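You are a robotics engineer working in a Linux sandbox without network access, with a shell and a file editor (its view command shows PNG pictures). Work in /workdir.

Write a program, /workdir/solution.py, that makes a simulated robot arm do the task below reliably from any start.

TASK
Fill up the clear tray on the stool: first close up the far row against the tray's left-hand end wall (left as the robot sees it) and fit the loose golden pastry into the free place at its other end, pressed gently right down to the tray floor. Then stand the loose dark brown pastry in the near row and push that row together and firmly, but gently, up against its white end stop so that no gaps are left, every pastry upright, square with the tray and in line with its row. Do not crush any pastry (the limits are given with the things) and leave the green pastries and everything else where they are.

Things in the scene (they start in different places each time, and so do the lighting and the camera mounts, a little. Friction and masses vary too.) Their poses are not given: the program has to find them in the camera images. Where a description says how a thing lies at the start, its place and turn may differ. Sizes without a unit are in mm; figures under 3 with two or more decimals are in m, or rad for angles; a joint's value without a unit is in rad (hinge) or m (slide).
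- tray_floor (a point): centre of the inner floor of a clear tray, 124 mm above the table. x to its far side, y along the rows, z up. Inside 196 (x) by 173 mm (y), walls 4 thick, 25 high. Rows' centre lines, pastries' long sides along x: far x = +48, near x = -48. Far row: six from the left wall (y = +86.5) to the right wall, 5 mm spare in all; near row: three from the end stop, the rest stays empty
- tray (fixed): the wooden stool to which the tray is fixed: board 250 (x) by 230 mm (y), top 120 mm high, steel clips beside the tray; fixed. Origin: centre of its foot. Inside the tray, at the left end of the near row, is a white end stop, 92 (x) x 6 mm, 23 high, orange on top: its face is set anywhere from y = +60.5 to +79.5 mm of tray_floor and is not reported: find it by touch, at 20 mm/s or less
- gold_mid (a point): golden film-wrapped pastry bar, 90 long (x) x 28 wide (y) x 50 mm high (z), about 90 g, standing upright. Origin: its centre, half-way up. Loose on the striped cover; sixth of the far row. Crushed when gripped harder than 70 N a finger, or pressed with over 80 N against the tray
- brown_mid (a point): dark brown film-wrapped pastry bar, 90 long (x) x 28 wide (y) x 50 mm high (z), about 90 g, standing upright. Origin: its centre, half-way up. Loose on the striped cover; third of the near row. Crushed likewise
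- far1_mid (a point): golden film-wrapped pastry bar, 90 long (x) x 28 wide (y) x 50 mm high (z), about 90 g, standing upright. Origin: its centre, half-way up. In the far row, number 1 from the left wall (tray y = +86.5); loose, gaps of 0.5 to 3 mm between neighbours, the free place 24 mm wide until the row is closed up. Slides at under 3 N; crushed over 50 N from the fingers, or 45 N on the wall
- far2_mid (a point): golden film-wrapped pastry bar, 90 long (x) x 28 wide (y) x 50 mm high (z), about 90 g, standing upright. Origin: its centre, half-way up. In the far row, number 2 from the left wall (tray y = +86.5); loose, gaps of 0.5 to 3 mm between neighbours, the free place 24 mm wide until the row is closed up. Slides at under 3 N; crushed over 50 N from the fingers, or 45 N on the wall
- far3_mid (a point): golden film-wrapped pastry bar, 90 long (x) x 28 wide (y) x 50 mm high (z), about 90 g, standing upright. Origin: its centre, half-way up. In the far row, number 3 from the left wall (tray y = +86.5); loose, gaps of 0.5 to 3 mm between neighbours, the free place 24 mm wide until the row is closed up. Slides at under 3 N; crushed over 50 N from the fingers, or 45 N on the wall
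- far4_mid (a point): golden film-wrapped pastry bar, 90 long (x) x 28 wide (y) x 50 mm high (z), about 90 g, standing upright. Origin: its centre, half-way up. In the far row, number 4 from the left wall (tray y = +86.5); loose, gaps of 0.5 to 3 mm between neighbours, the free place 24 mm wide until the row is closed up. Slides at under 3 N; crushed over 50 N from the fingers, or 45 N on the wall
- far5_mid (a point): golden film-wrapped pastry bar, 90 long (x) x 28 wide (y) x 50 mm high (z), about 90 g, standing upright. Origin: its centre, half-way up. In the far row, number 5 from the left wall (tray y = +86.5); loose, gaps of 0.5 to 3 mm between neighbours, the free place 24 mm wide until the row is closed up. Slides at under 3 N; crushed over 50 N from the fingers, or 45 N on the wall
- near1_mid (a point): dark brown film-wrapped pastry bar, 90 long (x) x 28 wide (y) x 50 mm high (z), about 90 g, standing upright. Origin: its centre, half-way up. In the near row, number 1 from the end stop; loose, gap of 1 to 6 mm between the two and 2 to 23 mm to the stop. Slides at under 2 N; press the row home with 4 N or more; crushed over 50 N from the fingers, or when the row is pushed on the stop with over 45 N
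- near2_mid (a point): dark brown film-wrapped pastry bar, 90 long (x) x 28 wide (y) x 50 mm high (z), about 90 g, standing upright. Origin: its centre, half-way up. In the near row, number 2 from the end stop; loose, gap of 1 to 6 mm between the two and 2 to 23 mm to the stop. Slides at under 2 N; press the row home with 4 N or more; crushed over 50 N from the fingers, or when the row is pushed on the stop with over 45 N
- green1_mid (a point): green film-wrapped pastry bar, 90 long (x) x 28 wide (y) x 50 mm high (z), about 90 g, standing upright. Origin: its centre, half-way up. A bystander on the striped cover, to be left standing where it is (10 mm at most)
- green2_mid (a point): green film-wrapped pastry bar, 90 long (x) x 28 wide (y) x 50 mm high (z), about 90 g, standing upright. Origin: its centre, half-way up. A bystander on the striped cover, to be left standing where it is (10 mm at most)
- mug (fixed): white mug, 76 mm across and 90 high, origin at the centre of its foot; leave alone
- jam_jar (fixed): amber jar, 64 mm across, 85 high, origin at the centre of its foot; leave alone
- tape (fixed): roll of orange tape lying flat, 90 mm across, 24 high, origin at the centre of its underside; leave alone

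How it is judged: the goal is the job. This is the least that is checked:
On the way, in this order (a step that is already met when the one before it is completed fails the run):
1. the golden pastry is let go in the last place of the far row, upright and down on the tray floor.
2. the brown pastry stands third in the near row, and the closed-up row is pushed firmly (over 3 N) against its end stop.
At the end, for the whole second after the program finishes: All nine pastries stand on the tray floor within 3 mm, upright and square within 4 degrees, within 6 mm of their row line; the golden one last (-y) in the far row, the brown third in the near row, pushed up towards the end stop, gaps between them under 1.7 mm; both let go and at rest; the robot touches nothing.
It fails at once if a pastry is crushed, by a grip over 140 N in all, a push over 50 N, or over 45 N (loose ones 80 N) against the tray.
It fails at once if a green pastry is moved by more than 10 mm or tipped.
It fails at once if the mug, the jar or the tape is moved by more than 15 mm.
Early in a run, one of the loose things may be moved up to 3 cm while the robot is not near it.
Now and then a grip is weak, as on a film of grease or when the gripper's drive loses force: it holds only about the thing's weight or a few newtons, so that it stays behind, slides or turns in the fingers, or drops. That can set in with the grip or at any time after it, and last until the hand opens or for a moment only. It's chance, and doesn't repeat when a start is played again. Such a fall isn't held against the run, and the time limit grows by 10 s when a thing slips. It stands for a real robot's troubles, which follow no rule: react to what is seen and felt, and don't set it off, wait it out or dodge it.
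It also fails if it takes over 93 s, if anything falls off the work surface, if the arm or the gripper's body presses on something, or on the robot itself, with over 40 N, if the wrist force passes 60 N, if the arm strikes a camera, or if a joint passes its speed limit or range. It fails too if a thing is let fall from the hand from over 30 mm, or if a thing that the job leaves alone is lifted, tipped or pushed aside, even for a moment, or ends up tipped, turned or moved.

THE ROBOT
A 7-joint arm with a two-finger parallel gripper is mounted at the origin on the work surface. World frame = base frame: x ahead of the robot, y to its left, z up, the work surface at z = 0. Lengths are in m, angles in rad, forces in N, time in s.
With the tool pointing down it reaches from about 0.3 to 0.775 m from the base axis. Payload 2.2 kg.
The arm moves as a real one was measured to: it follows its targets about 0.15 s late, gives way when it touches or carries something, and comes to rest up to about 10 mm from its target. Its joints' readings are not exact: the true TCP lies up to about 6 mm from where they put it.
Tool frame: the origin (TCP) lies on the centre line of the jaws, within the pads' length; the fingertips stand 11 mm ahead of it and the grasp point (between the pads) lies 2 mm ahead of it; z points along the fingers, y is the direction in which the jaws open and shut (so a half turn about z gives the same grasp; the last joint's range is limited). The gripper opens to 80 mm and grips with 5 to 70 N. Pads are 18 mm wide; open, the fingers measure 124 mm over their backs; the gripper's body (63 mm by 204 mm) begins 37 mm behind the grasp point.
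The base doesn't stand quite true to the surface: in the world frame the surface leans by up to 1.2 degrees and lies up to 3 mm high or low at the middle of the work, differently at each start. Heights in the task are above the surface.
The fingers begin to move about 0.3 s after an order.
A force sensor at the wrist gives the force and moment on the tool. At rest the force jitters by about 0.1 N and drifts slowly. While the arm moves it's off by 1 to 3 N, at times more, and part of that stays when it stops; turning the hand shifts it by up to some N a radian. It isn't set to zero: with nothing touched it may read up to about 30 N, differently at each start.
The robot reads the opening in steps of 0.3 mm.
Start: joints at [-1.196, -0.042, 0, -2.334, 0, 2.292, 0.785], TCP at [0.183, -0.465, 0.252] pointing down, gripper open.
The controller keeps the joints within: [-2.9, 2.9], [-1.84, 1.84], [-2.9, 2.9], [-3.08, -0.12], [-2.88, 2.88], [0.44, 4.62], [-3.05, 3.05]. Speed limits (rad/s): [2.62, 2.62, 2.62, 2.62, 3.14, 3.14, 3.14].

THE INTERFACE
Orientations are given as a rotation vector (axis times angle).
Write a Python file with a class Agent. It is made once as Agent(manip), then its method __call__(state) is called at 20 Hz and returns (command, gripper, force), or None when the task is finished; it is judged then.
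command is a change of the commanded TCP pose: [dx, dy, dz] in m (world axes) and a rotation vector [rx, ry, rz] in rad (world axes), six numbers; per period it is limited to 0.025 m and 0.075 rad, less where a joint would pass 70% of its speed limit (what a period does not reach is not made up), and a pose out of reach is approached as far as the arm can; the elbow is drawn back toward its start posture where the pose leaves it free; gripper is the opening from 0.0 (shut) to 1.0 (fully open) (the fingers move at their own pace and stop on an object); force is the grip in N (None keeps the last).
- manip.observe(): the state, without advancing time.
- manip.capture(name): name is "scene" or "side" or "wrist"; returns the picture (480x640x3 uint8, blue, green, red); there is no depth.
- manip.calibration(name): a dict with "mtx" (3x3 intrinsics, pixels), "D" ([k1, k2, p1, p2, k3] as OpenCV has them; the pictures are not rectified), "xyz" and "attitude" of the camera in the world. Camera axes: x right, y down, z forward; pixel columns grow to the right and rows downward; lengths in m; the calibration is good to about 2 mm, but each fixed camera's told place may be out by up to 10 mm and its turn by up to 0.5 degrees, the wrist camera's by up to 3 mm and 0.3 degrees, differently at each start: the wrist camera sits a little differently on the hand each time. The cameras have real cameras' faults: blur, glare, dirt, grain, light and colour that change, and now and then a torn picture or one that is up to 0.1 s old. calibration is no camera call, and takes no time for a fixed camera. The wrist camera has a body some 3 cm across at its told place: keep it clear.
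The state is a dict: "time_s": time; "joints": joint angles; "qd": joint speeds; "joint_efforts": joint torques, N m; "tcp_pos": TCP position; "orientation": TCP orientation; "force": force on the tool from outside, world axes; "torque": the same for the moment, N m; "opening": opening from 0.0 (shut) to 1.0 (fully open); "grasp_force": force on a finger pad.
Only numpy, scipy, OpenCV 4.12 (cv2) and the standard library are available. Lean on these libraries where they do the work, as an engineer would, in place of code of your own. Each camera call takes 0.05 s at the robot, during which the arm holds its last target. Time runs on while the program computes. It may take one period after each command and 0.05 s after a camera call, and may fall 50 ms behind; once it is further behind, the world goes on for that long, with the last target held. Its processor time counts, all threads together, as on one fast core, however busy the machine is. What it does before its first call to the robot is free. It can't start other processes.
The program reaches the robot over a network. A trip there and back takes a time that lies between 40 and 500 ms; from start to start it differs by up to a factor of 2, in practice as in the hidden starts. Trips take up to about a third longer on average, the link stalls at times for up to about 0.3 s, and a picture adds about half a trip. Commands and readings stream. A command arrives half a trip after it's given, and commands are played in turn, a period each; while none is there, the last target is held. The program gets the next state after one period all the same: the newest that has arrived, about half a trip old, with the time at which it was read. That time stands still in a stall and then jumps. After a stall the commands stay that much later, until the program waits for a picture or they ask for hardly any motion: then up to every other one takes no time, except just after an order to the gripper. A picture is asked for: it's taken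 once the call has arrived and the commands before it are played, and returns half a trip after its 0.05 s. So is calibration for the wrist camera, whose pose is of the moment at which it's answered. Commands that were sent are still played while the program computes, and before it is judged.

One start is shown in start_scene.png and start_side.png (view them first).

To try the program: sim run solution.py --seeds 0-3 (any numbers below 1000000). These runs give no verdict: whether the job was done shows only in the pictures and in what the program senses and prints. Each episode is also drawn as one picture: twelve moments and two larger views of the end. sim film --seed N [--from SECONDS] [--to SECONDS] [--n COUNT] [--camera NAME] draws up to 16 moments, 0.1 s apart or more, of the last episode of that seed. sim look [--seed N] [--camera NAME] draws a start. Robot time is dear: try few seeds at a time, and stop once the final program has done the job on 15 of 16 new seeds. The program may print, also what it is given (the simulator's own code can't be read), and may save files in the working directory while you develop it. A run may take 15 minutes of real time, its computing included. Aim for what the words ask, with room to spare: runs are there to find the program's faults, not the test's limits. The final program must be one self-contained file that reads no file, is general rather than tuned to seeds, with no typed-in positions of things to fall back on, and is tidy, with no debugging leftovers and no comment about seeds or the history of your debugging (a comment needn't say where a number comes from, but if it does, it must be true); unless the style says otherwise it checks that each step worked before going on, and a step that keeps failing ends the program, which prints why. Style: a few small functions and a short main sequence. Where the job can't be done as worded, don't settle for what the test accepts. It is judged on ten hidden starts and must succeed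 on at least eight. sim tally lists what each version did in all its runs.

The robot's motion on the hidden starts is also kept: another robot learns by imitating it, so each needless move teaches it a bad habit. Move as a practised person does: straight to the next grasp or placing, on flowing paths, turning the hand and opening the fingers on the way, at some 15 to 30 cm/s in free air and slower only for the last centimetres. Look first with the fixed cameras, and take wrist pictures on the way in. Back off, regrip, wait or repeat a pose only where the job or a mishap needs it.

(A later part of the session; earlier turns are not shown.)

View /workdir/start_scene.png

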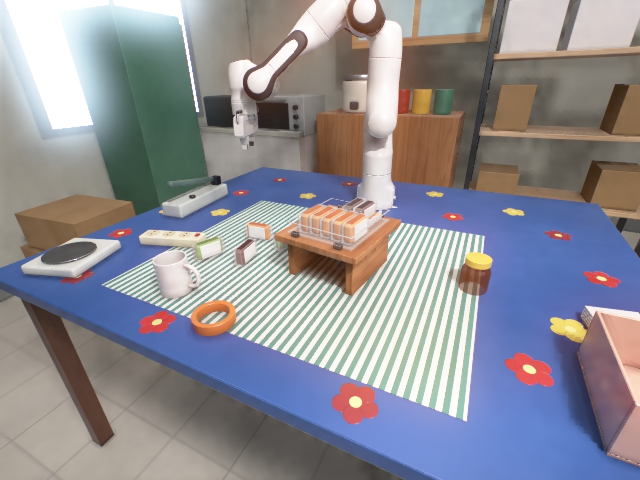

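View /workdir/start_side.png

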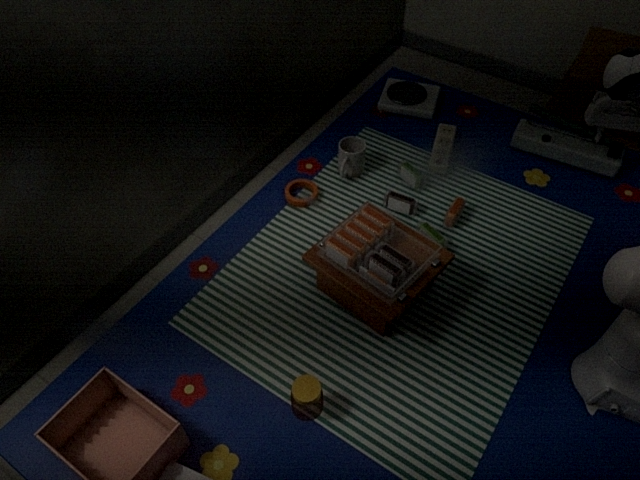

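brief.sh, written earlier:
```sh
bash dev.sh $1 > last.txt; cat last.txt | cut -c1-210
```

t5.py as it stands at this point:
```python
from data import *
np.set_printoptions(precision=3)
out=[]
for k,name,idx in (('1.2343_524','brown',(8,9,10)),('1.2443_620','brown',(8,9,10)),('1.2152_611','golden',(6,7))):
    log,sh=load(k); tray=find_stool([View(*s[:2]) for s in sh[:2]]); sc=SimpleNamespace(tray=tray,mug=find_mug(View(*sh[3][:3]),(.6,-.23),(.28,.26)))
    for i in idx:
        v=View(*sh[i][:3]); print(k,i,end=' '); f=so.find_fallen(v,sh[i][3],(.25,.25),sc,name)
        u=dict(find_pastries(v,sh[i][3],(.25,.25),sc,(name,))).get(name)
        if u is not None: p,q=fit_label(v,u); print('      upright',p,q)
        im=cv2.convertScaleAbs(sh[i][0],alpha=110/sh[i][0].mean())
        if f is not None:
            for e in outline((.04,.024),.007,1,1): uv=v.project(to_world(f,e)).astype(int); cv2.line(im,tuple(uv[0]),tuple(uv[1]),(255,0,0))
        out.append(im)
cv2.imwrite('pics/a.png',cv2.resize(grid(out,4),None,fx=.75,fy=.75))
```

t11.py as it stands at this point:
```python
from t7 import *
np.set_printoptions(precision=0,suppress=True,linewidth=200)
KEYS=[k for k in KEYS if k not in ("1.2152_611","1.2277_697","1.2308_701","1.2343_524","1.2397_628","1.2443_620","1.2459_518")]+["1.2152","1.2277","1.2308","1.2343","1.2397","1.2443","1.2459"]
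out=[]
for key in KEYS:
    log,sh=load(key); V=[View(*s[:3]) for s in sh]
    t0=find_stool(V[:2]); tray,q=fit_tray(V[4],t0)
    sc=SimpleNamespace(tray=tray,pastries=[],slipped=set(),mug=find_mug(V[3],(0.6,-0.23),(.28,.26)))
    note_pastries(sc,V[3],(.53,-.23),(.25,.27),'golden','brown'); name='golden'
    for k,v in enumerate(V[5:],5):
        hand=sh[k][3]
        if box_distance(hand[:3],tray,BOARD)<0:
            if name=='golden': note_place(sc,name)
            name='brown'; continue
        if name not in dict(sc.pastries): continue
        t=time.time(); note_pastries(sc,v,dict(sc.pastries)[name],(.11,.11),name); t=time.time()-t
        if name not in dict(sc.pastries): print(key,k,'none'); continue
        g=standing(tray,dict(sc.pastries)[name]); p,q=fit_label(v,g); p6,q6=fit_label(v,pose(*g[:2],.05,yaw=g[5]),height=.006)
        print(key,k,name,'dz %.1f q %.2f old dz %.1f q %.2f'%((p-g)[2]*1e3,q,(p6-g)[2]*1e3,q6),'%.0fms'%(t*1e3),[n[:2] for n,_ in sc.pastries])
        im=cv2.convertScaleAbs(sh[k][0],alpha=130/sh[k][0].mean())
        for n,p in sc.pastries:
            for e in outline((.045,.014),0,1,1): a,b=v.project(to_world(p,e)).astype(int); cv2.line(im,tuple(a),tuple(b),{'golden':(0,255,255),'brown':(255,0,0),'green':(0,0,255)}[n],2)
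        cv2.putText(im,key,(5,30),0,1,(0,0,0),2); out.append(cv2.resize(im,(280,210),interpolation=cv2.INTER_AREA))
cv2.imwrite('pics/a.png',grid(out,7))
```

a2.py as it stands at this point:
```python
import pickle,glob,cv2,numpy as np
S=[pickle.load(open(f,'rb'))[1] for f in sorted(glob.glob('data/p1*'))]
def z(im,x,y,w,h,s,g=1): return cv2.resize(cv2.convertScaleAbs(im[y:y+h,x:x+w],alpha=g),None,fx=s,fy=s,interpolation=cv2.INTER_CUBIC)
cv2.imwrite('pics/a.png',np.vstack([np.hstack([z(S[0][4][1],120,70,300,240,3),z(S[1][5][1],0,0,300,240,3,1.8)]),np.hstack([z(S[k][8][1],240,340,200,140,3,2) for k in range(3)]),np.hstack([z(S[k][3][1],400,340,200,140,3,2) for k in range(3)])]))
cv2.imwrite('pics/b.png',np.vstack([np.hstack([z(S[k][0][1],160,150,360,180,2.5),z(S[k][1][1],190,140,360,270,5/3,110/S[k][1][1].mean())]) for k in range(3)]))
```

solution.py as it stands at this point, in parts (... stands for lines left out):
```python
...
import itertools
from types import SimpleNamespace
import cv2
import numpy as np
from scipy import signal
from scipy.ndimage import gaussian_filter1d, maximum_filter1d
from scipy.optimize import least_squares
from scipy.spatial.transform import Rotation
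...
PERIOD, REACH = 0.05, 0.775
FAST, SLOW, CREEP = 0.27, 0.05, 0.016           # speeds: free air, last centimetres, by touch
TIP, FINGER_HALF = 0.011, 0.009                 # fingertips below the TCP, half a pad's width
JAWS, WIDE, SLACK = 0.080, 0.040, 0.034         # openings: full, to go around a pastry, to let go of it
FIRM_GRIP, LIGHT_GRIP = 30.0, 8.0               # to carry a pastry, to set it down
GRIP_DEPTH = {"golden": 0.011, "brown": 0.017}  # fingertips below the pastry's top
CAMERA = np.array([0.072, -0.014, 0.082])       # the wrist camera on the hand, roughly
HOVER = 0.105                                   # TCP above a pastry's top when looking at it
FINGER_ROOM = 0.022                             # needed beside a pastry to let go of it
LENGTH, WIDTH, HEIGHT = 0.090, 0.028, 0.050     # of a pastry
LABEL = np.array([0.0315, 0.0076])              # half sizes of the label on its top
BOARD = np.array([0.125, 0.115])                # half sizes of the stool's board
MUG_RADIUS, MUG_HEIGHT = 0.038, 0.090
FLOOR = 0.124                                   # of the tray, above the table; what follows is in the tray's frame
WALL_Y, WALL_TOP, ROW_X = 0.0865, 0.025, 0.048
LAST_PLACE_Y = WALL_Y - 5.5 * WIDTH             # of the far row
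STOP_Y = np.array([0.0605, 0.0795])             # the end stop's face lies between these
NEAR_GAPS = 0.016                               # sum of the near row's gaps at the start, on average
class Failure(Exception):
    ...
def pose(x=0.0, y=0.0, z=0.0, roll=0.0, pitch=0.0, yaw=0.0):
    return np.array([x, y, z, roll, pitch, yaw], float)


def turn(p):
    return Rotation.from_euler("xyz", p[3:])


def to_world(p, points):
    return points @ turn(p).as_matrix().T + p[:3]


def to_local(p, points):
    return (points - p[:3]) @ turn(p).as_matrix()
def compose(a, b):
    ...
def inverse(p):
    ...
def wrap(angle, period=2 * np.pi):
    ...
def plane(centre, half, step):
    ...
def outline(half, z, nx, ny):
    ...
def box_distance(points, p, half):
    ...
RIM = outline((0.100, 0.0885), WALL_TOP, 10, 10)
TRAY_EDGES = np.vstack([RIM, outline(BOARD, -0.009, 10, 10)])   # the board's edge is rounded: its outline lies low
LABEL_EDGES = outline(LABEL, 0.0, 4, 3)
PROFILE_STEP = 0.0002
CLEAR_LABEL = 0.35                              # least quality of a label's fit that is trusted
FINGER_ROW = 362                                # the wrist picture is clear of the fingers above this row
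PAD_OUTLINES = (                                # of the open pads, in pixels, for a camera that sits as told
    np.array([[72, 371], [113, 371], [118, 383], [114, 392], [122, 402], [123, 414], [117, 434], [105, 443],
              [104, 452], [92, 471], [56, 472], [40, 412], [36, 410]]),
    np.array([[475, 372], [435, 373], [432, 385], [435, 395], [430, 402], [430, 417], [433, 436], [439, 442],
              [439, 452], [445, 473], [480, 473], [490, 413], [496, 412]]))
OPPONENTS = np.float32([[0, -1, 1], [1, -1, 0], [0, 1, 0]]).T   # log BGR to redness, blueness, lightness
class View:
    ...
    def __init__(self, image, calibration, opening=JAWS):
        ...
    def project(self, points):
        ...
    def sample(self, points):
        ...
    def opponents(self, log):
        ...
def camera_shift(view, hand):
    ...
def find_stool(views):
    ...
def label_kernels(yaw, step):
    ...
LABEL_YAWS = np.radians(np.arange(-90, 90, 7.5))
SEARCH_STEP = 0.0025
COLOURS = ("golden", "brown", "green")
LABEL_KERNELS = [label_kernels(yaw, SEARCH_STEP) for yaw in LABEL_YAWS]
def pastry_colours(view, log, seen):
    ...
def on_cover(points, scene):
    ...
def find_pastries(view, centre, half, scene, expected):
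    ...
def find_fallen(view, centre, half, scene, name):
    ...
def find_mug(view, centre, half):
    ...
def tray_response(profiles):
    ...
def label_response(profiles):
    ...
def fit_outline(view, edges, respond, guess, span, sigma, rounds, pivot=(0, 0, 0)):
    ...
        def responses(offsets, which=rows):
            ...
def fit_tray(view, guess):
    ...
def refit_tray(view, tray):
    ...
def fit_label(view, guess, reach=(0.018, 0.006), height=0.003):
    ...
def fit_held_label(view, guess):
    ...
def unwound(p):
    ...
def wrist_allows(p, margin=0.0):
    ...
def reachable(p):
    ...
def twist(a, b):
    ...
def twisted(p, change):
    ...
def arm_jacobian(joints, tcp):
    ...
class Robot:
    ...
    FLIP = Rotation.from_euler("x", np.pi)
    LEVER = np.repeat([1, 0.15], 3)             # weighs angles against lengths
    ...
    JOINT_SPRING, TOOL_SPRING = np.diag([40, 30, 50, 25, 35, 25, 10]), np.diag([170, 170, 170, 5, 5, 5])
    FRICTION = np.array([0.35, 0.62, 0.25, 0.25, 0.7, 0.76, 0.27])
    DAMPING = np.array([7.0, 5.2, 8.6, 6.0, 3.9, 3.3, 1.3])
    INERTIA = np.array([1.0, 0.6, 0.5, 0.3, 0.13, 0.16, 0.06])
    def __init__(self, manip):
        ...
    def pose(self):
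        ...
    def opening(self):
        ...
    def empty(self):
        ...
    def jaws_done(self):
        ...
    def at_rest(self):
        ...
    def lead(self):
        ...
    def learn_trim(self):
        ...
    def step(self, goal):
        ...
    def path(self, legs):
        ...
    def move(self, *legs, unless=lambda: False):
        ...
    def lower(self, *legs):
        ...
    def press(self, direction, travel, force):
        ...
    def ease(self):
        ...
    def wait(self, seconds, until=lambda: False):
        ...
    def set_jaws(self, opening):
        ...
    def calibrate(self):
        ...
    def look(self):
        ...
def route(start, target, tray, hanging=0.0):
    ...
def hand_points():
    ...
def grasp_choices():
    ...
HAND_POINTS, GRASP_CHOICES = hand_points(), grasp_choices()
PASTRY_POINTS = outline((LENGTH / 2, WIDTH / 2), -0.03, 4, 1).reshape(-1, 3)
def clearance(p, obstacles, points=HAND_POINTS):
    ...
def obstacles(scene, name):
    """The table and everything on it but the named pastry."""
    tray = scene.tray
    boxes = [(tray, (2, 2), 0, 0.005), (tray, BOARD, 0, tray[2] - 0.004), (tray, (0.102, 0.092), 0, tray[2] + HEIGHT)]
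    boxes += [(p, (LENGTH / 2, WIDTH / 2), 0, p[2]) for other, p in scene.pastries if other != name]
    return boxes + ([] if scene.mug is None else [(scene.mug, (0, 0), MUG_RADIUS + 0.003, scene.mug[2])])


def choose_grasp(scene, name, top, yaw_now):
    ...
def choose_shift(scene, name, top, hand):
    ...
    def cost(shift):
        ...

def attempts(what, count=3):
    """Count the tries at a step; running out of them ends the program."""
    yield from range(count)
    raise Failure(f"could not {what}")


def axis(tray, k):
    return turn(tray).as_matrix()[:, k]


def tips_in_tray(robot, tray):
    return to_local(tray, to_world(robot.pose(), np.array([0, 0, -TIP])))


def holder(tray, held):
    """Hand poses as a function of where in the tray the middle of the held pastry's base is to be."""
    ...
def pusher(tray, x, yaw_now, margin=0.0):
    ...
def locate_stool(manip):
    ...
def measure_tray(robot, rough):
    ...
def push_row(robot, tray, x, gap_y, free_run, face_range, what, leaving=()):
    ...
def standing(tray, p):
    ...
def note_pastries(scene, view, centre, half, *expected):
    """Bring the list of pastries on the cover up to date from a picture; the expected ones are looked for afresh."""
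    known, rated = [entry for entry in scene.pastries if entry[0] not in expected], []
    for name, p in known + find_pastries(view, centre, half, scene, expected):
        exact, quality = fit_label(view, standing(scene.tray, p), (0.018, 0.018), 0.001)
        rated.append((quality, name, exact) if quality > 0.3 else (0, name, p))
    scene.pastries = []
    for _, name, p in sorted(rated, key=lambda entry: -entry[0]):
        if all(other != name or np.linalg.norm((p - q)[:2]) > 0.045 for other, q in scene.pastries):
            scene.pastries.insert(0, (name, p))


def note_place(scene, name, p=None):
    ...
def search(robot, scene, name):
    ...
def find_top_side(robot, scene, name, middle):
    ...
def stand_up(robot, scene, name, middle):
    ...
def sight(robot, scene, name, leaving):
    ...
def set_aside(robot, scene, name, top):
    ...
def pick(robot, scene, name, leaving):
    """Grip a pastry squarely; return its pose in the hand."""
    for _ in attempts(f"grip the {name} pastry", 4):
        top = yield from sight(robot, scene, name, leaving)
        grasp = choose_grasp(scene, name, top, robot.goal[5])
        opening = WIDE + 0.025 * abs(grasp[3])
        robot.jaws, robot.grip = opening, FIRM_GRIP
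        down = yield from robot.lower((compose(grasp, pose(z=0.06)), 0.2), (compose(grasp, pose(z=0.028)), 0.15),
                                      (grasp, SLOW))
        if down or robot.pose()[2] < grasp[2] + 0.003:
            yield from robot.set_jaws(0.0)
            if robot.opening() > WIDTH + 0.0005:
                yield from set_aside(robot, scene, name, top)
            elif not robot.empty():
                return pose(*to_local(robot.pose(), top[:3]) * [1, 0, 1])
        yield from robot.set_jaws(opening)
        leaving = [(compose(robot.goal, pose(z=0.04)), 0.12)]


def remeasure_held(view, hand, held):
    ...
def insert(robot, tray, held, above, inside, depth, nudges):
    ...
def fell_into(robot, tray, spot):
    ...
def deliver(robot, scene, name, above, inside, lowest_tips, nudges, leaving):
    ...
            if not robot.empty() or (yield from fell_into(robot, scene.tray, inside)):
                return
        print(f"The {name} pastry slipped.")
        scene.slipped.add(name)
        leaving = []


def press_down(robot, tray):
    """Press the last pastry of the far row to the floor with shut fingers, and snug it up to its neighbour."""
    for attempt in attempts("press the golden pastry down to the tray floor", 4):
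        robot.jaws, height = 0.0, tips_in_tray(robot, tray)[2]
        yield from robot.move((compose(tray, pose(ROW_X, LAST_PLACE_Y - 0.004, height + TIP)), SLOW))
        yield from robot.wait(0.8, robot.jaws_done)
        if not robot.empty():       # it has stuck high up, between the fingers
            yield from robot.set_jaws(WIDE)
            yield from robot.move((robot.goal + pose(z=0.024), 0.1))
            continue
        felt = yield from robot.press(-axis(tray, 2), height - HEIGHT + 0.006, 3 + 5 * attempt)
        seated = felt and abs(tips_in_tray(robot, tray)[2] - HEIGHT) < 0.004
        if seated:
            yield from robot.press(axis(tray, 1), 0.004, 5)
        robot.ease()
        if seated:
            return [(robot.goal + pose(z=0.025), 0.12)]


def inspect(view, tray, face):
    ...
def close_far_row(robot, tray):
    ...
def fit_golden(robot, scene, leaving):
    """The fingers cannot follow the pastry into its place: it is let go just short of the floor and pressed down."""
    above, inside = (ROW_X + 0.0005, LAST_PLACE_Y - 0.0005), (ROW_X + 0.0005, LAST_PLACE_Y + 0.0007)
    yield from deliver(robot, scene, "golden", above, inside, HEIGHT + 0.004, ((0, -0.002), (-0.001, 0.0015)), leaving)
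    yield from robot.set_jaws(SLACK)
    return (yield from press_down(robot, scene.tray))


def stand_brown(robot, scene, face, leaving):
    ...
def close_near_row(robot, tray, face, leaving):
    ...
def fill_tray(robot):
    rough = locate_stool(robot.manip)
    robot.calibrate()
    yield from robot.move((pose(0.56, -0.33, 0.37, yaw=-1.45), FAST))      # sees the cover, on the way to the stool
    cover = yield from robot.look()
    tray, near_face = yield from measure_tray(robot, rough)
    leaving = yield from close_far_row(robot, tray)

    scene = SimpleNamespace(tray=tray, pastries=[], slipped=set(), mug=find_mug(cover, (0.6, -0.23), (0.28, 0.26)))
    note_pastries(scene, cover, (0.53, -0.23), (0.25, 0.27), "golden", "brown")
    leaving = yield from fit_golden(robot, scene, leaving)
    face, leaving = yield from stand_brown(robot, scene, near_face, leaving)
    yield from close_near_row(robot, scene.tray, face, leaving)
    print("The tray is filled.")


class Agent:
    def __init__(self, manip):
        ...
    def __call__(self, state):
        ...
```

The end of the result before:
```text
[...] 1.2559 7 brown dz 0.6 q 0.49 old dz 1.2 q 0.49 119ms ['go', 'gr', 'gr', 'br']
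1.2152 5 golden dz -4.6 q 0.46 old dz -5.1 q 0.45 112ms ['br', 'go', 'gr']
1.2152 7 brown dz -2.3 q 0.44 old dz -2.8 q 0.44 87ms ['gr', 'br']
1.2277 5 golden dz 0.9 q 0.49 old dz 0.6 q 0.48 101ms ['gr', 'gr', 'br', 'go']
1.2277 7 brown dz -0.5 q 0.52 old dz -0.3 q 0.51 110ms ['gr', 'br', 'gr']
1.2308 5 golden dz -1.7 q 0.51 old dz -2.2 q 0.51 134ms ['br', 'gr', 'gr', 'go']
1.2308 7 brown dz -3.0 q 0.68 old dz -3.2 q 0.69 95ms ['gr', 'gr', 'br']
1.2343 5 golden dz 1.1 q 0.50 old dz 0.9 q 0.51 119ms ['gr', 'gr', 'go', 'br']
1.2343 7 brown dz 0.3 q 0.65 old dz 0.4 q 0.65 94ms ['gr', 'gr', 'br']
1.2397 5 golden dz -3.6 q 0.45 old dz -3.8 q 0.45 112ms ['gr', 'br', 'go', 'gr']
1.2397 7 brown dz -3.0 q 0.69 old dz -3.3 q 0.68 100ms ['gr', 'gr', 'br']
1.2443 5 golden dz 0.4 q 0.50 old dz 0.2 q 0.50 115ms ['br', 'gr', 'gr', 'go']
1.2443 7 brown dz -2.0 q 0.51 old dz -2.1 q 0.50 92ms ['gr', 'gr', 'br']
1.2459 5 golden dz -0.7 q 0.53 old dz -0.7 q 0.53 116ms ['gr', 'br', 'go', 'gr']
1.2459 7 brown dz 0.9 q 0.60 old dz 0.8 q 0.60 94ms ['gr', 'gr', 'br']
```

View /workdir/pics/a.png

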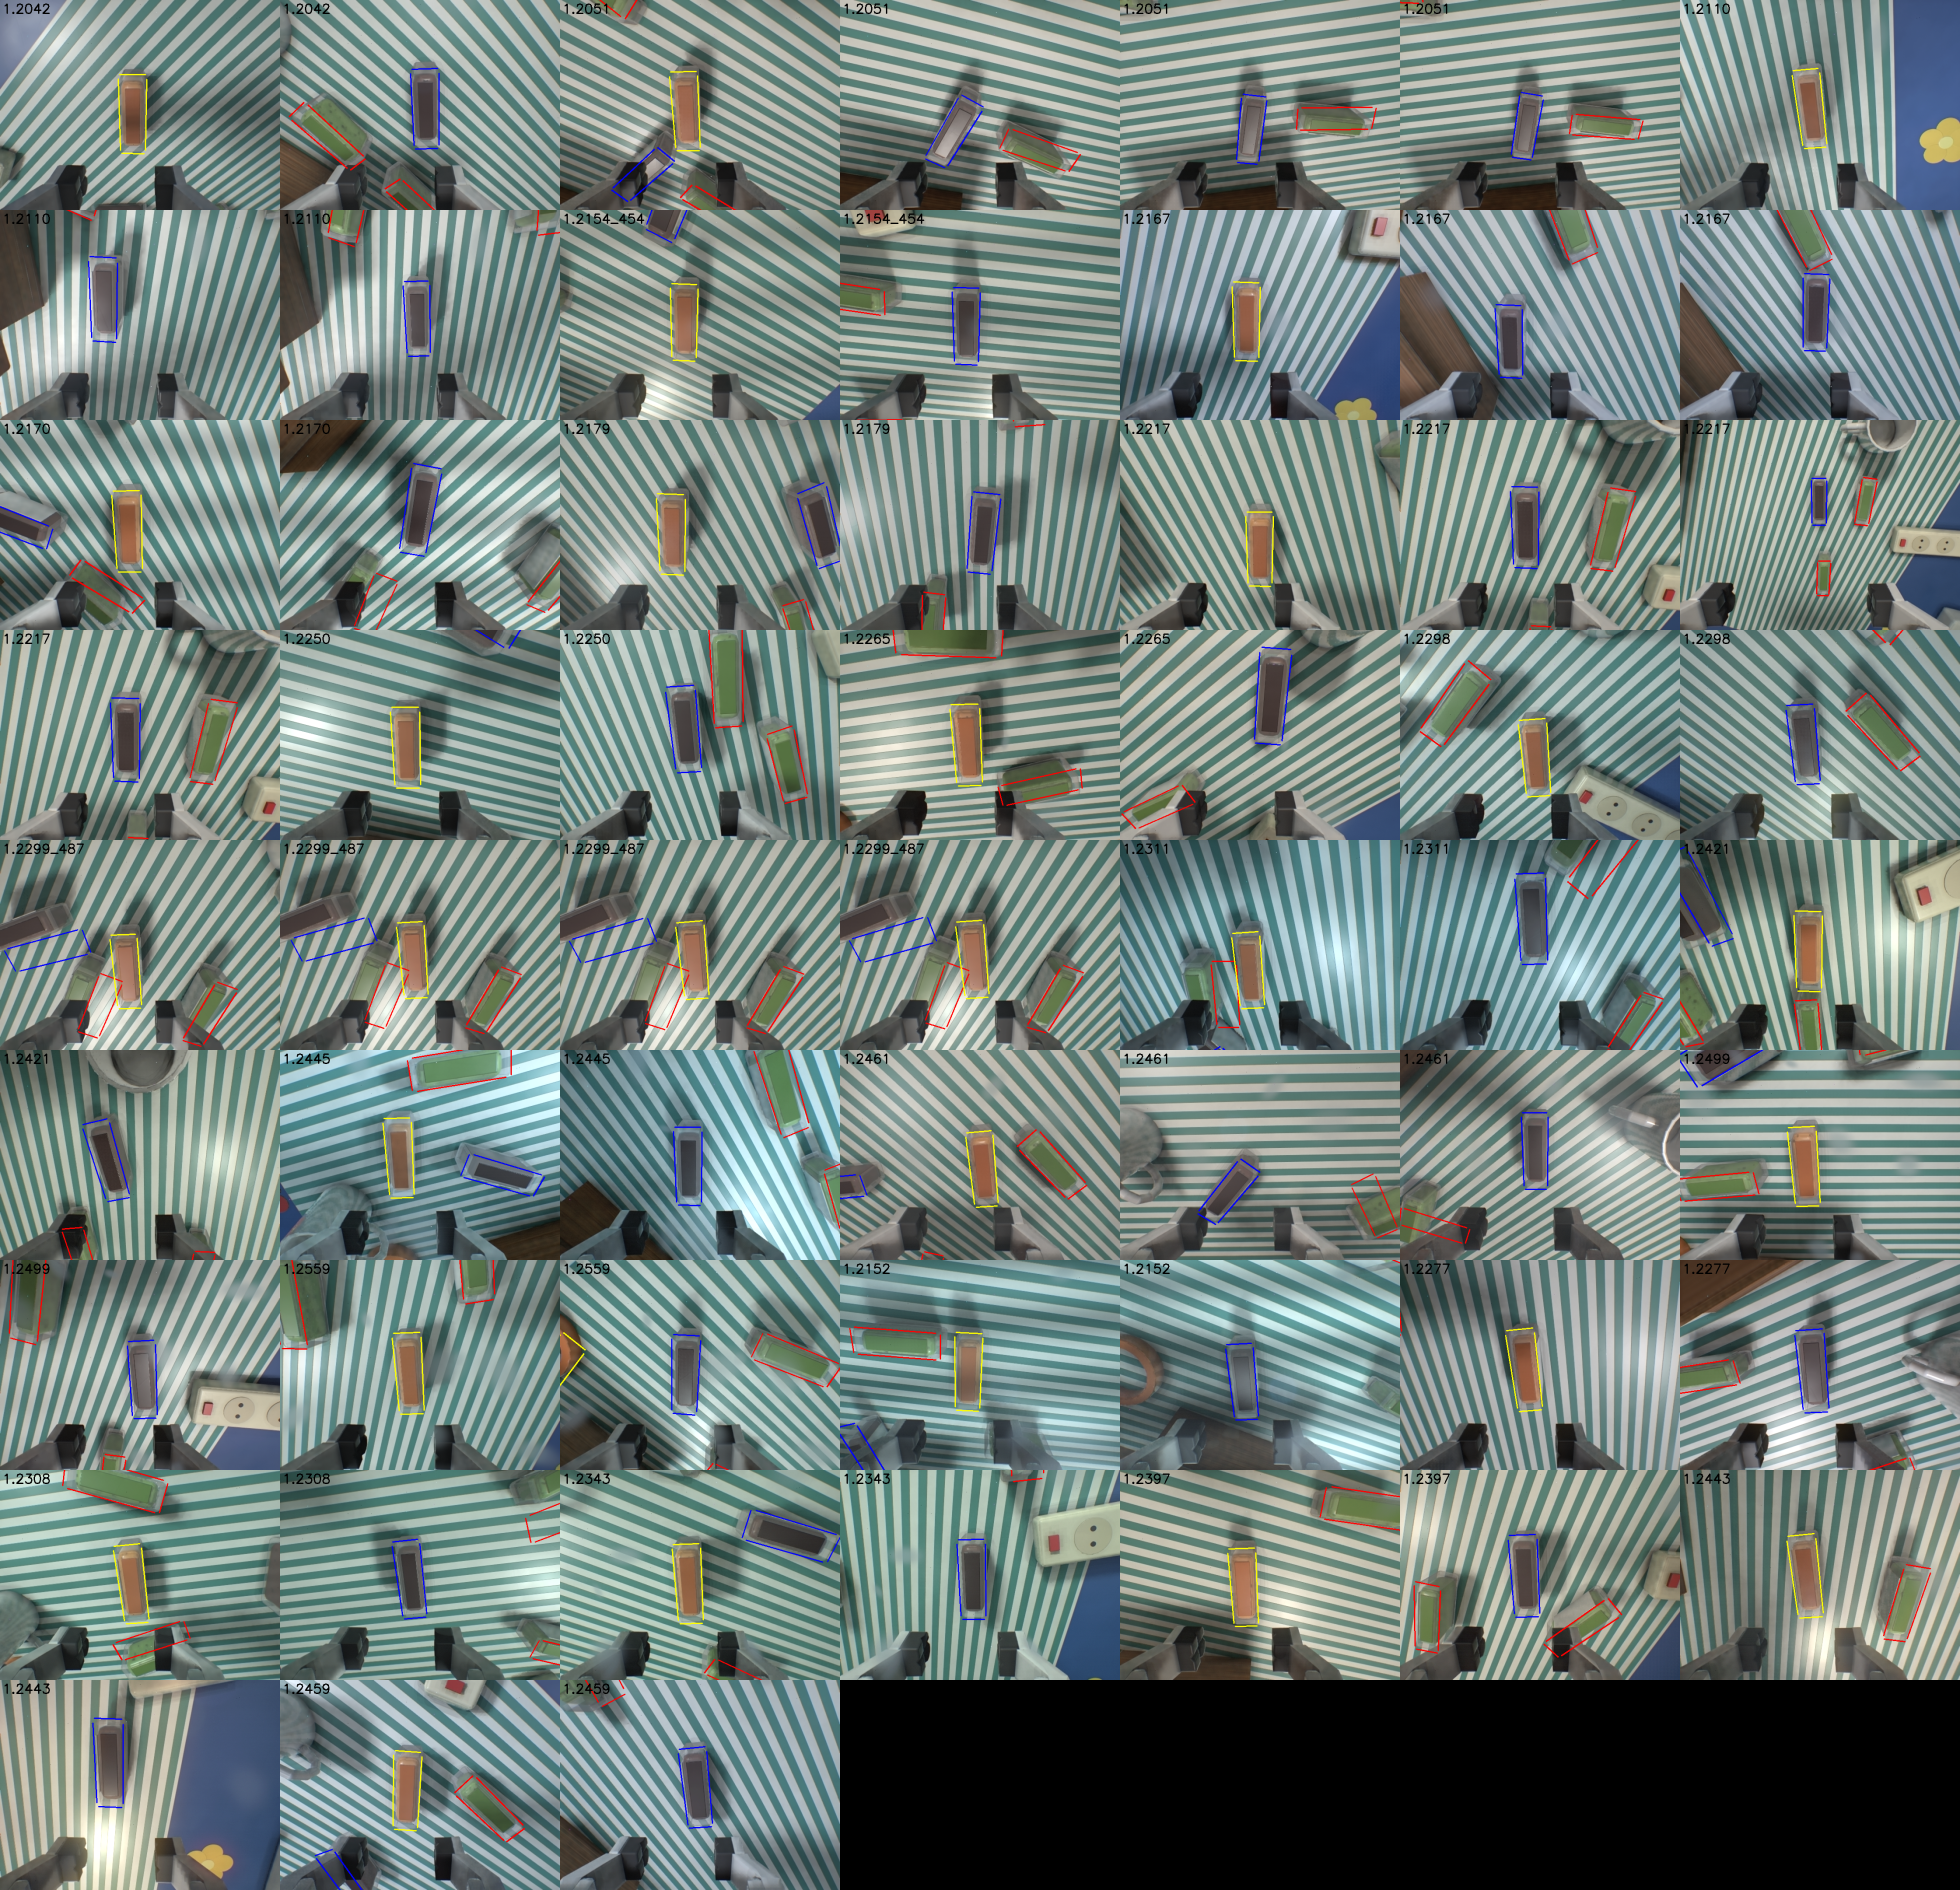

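```bash
cd /workdir && cat > t12.py <<'E'
from t7 import *
np.set_printoptions(precision=0,suppress=True,linewidth=200)
KEYS=[k for k in KEYS if k not in ("1.2152_611","1.2277_697","1.2308_701","1.2343_524","1.2397_628","1.2443_620","1.2459_518")]+["1.2152","1.2277","1.2308","1.2343","1.2397","1.2443","1.2459"]
out=[]
for key in KEYS:
    log,sh=load(key); V=[View(*s[:3]) for s in sh]; v=V[3]
    t0=find_stool(V[:2]); tray,q=fit_tray(V[4],t0)
    sc=SimpleNamespace(tray=tray,pastries=[],slipped=set(),mug=find_mug(V[3],(0.6,-0.23),(.28,.26)))
    for n,p in find_pastries(v,(.53,-.23),(.25,.27),sc,('golden','brown')):
        if n!='green': continue
        r,q=fit_label(v,standing(tray,p),(.018,.018),.001)
        hv=[fit_label(V[k],r+pose(.002,.009),(.018,.018),.001) for k in range(5,len(V)) if box_distance(sh[k][3][:3],tray,BOARD)>0]
        print(key,(r-p)[:2]*1e3,'%.2f'%q,[(((h-r)[:2]*1e3).round().tolist(),round(float(hq),2)) for h,hq in hv if hq>.1])
        Z=2; im=cv2.resize(cv2.convertScaleAbs(sh[3][0],alpha=130/sh[3][0].mean()),None,fx=Z,fy=Z)
        for pp,c in ((p,(255,0,0)),(r,(0,0,255))):
          for e in outline(LABEL,0,1,1): a,b=((v.project(to_world(pp,e))+.5)*Z).astype(int); cv2.line(im,tuple(a),tuple(b),c,1)
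        c=v.project(r[:3])*Z; im=cv2.getRectSubPix(im,(200,200),(float(c[0]),float(c[1]))); cv2.putText(im,key[2:6]+' %.2f'%q,(5,20),0,.6,(0,255,255),2); out.append(im)
cv2.imwrite('pics/a.png',grid(out,9))
E
python3 t12.py
```

View /workdir/pics/a.png

```text
1.2042 [ 0. -1.] 0.29 [([3.0, 10.0], 0.45)]
1.2042 [-1.  0.] 0.22 [([2.0, 10.0], 0.46)]
1.2051 [-0.  1.] 0.34 []
1.2051 [ -2. -17.] 0.14 [([4.0, 5.0], 0.1), ([19.0, 5.0], 0.32), ([14.0, 6.0], 0.28), ([13.0, 6.0], 0.22)]
1.2110 [0. 0.] 0.39 []
1.2110 [1. 3.] 0.27 [([-17.0, -13.0], 0.11), ([-4.0, -9.0], 0.24)]
1.2154_454 [ -7. -14.] 0.23 [([-6.0, 23.0], 0.32)]
1.2154_454 [-2.  3.] 0.30 []
1.2167 [1. 2.] 0.35 []
1.2167 [1. 5.] 0.34 [([3.0, 7.0], 0.48), ([2.0, 8.0], 0.51)]
1.2170 [-1. -2.] 0.33 []
1.2170 [ 3. -0.] 0.09 [([8.0, 6.0], 0.15)]
1.2179 [-1. -1.] 0.30 []
1.2179 [ 1. -0.] 0.23 []
1.2217 [ 1. -0.] 0.35 [([4.0, 10.0], 0.53), ([3.0, 5.0], 0.43), ([5.0, 10.0], 0.53)]
1.2217 [-1.  0.] 0.34 [([2.0, 3.0], 0.34)]
1.2250 [ 1. -2.] 0.32 [([3.0, 7.0], 0.52)]
1.2250 [ 1. -2.] 0.33 [([3.0, 8.0], 0.52)]
1.2265 [-6. 19.] 0.30 [([0.0, 7.0], 0.16)]
1.2265 [-1. -2.] 0.25 [([4.0, 7.0], 0.57)]
1.2298 [1. 2.] 0.24 [([1.0, 6.0], 0.43)]
1.2298 [ 2. -1.] 0.28 [([1.0, 7.0], 0.48)]
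1.2299_487 [ 2. -2.] 0.37 [([1.0, 7.0], 0.36), ([1.0, 6.0], 0.36), ([1.0, 7.0], 0.36)]
1.2299_487 [  6. -12.] 0.17 [([9.0, -0.0], 0.11)]
1.2311 [ 1. -0.] 0.34 []
1.2311 [-6. -9.] 0.17 [([-1.0, 24.0], 0.12), ([-5.0, 13.0], 0.11)]
1.2421 [-0.  2.] 0.33 [([1.0, 4.0], 0.44)]
1.2421 [-1.  2.] 0.32 []
1.2445 [ 1. -1.] 0.42 [([0.0, 6.0], 0.54), ([2.0, 8.0], 0.5)]
1.2445 [ 2. -0.] 0.34 [([-1.0, 4.0], 0.3)]
1.2461 [0. 1.] 0.32 [([4.0, 6.0], 0.48)]
1.2461 [  8. -12.] 0.11 [([5.0, 29.0], 0.16)]
1.2499 [2. 0.] 0.33 []
1.2499 [-2.  0.] 0.29 [([3.0, 10.0], 0.52), ([5.0, 9.0], 0.5)]
1.2559 [ 1. -1.] 0.31 [([3.0, 9.0], 0.41), ([1.0, 8.0], 0.42)]
1.2559 [-1. -0.] 0.28 [([2.0, 9.0], 0.49)]
1.2152 [-0. -1.] 0.31 [([2.0, 8.0], 0.46)]
1.2277 [ 0. -0.] 0.38 []
1.2277 [-1. -2.] 0.12 [([-27.0, -3.0], 0.22), ([12.0, 16.0], 0.11)]
1.2308 [-1.  0.] 0.39 [([4.0, 8.0], 0.47)]
1.2308 [-13.  -4.] 0.11 [([10.0, 5.0], 0.17), ([4.0, 19.0], 0.1)]
1.2343 [-0. -0.] 0.35 []
1.2343 [-2.  2.] 0.25 []
1.2397 [1. 0.] 0.33 [([4.0, 10.0], 0.37)]
1.2397 [ 7. -2.] 0.16 [([21.0, 13.0], 0.27)]
1.2443 [-1. -2.] 0.37 []
1.2443 [ 0. -2.] 0.29 [([5.0, 9.0], 0.34)]
1.2459 [-0. -2.] 0.33 [([1.0, 7.0], 0.53)]
1.2459 [-2. -3.] 0.14 []
```

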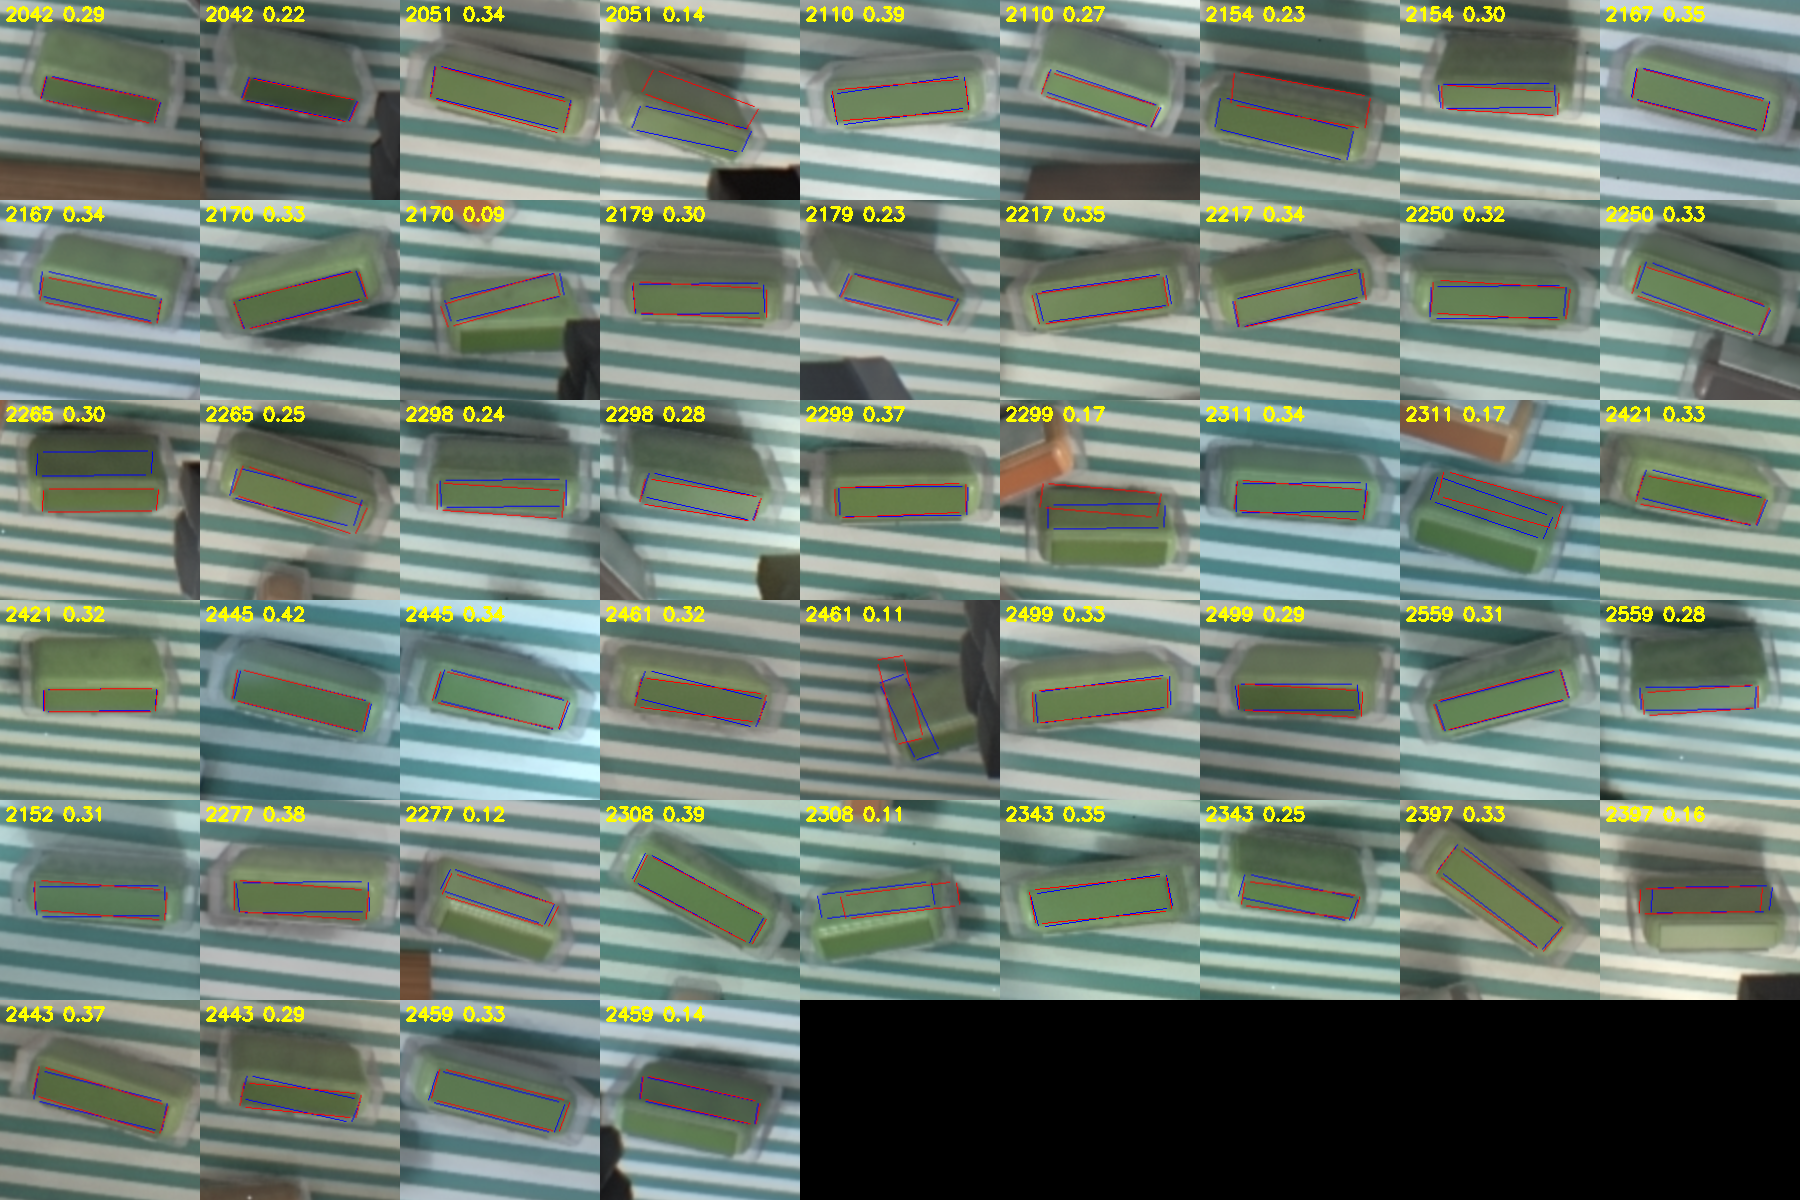

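```bash
cd /workdir && python3 - <<'E'
s=open('solution.py').read()
def rep(a,b):
    global s
    assert s.count(a)==1,a
    s=s.replace(a,b)
rep('''    known, rated = [entry for entry in scene.pastries if entry[0] not in expected], []
    for name, p in known + find_pastries(view, centre, half, scene, expected):
        exact, quality = fit_label(view, standing(scene.tray, p), (0.018, 0.018), 0.001)
        rated.append((quality, name, exact) if quality > 0.3 else (0, name, p))
''','''    known, rated = [entry for entry in scene.pastries if entry[0] not in expected], []
    for name, p in known + find_pastries(view, centre, half, scene, expected):
        ray = p[:3] - view.xyz      # a pastry's side is sometimes taken for its label, which then lies further off
        guess = standing(scene.tray, p + pose(*ray * -0.02 / ray[2]))
        exact, quality = fit_label(view, guess, (0.018, 0.018), 0.001)
        rated.append((quality, name, exact) if quality > 0.2 else (0, name, p))
''')
rep('''    cover = yield from robot.look()
''','''    cover = yield from robot.look()
    cover.xyz += [0.002, 0.008, 0]      # close looks find things this far from where they seem to be from here
''')
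rep('''    return boxes + ([] if scene.mug''','''    boxes += [(p, (0.012, 0.008), 0, p[2]) for p in scene.snags]
    return boxes + ([] if scene.mug''')
rep('''    scene = SimpleNamespace(tray=tray, pastries=[], slipped=set(), mug=find_mug(cover, (0.6, -0.23), (0.28, 0.26)))
''','''    mug = find_mug(cover, (0.6, -0.23), (0.28, 0.26))
    scene = SimpleNamespace(tray=tray, mug=mug, pastries=[], snags=[], slipped=set())
''')
rep('''        robot.jaws, robot.grip = opening, FIRM_GRIP
''','''        robot.jaws, robot.grip, torque = opening, FIRM_GRIP, robot.state["torque"]
''')
rep('''        if down or robot.pose()[2] < grasp[2] + 0.003:
            yield from robot.set_jaws(0.0)
''','''        if not down and robot.pose()[2] > grasp[2] + 0.003:     # the moment tells which finger has met something
            side = np.sign((robot.state["torque"] - torque) @ axis(grasp, 0))
            scene.snags.append(compose(robot.pose(), pose(y=side * 0.034, z=-TIP)))
        else:
            yield from robot.set_jaws(0.0)
''')
rep('''def axis(tray, k):
    return turn(tray).as_matrix()[:, k]


''','')
rep('''def to_world(p, points):''','''def axis(p, k):
    return turn(p).as_matrix()[:, k]


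def to_world(p, points):''')
rep('''def press_down(robot, tray):
    """Press the last pastry of the far row to the floor with shut fingers, and snug it up to its neighbour."""
    for attempt in attempts("press the golden pastry down to the tray floor", 4):
        robot.jaws, height = 0.0, tips_in_tray(robot, tray)[2]
        yield from robot.move((compose(tray, pose(ROW_X, LAST_PLACE_Y - 0.004, height + TIP)), SLOW))
''','''def measure_offset(robot, tray):
    """How far the golden pastry, just let go, has settled from its row's line; 0 if that is small or unclear."""
    view = yield from robot.look()
    label, quality = fit_label(view, compose(tray, pose(ROW_X, LAST_PLACE_Y, HEIGHT)), (0.012, 0.004), 0.001)
    offset = to_local(tray, label[:3])[0] - ROW_X
    print("offset", to_local(tray, label[:3]), quality)
    return offset if quality > 0.25 and abs(offset) > 0.002 else 0.0


def press_down(robot, tray, offset):
    """Press the golden pastry to the floor with shut fingers, slide it into line and snug it up to its neighbour."""
    for attempt in attempts("press the golden pastry down to the tray floor", 4):
        robot.jaws, height = 0.0, tips_in_tray(robot, tray)[2]
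        yield from robot.move((compose(tray, pose(ROW_X + offset, LAST_PLACE_Y - 0.004, height + TIP)), SLOW))
''')
rep('''        if seated:
            yield from robot.press(axis(tray, 1), 0.004, 5)
''','''        if seated and offset:
            yield from robot.move((robot.goal - pose(*axis(tray, 0) * offset), CREEP))
        if seated:
            yield from robot.press(axis(tray, 1), 0.004, 5)
''')
rep('''    return (yield from press_down(robot, scene.tray))''','''    offset = yield from measure_offset(robot, scene.tray)
    return (yield from press_down(robot, scene.tray, offset))''')
open('solution.py','w').write(s)
E
sed -i 's/r,q=fit_label(v,standing(tray,p),/ray=p[:3]-v.xyz; r,q=fit_label(v,standing(tray,p+pose(*ray*-.02\/ray[2])),/' t12.py; python3 t12.py >/dev/null; bash brief.sh 202,203
```

View /workdir/pics/a.png

```text
seed 202: ran (43.39 s, 0.83 s of it while the program computed)
  peaks: {'wrist_N': 10.82, 'joint_speed': 0.47}
  printed:
    19.89 offset [ 0.0403 -0.0657  0.0494] 0.6636
    41.94 Seen at most 0.4 degrees askew and 3.7 mm out of line; widest near gap 1.4 mm.
    41.94 The tray is filled.
    41.94 key 1.2154_454
seed 203: ran (55.95 s, 1.36 s of it while the program computed)
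  peaks: {'wrist_N': 10.61, 'joint_speed': 0.42}
  printed:
    20.02 offset [ 0.0513 -0.0663  0.0494] 0.6671
    32.77 DIP 16.8598 27.6343
    33.58 The brown pastry slipped.
    37.03 DIP 12.6498 27.6343
    37.83 The brown pastry slipped.
    54.48 Seen at most 0.9 degrees askew and 4.1 mm out of line; widest near gap -0.1 mm.
    54.48 The tray is filled.
    54.48 key 1.2299_487
2 run
```

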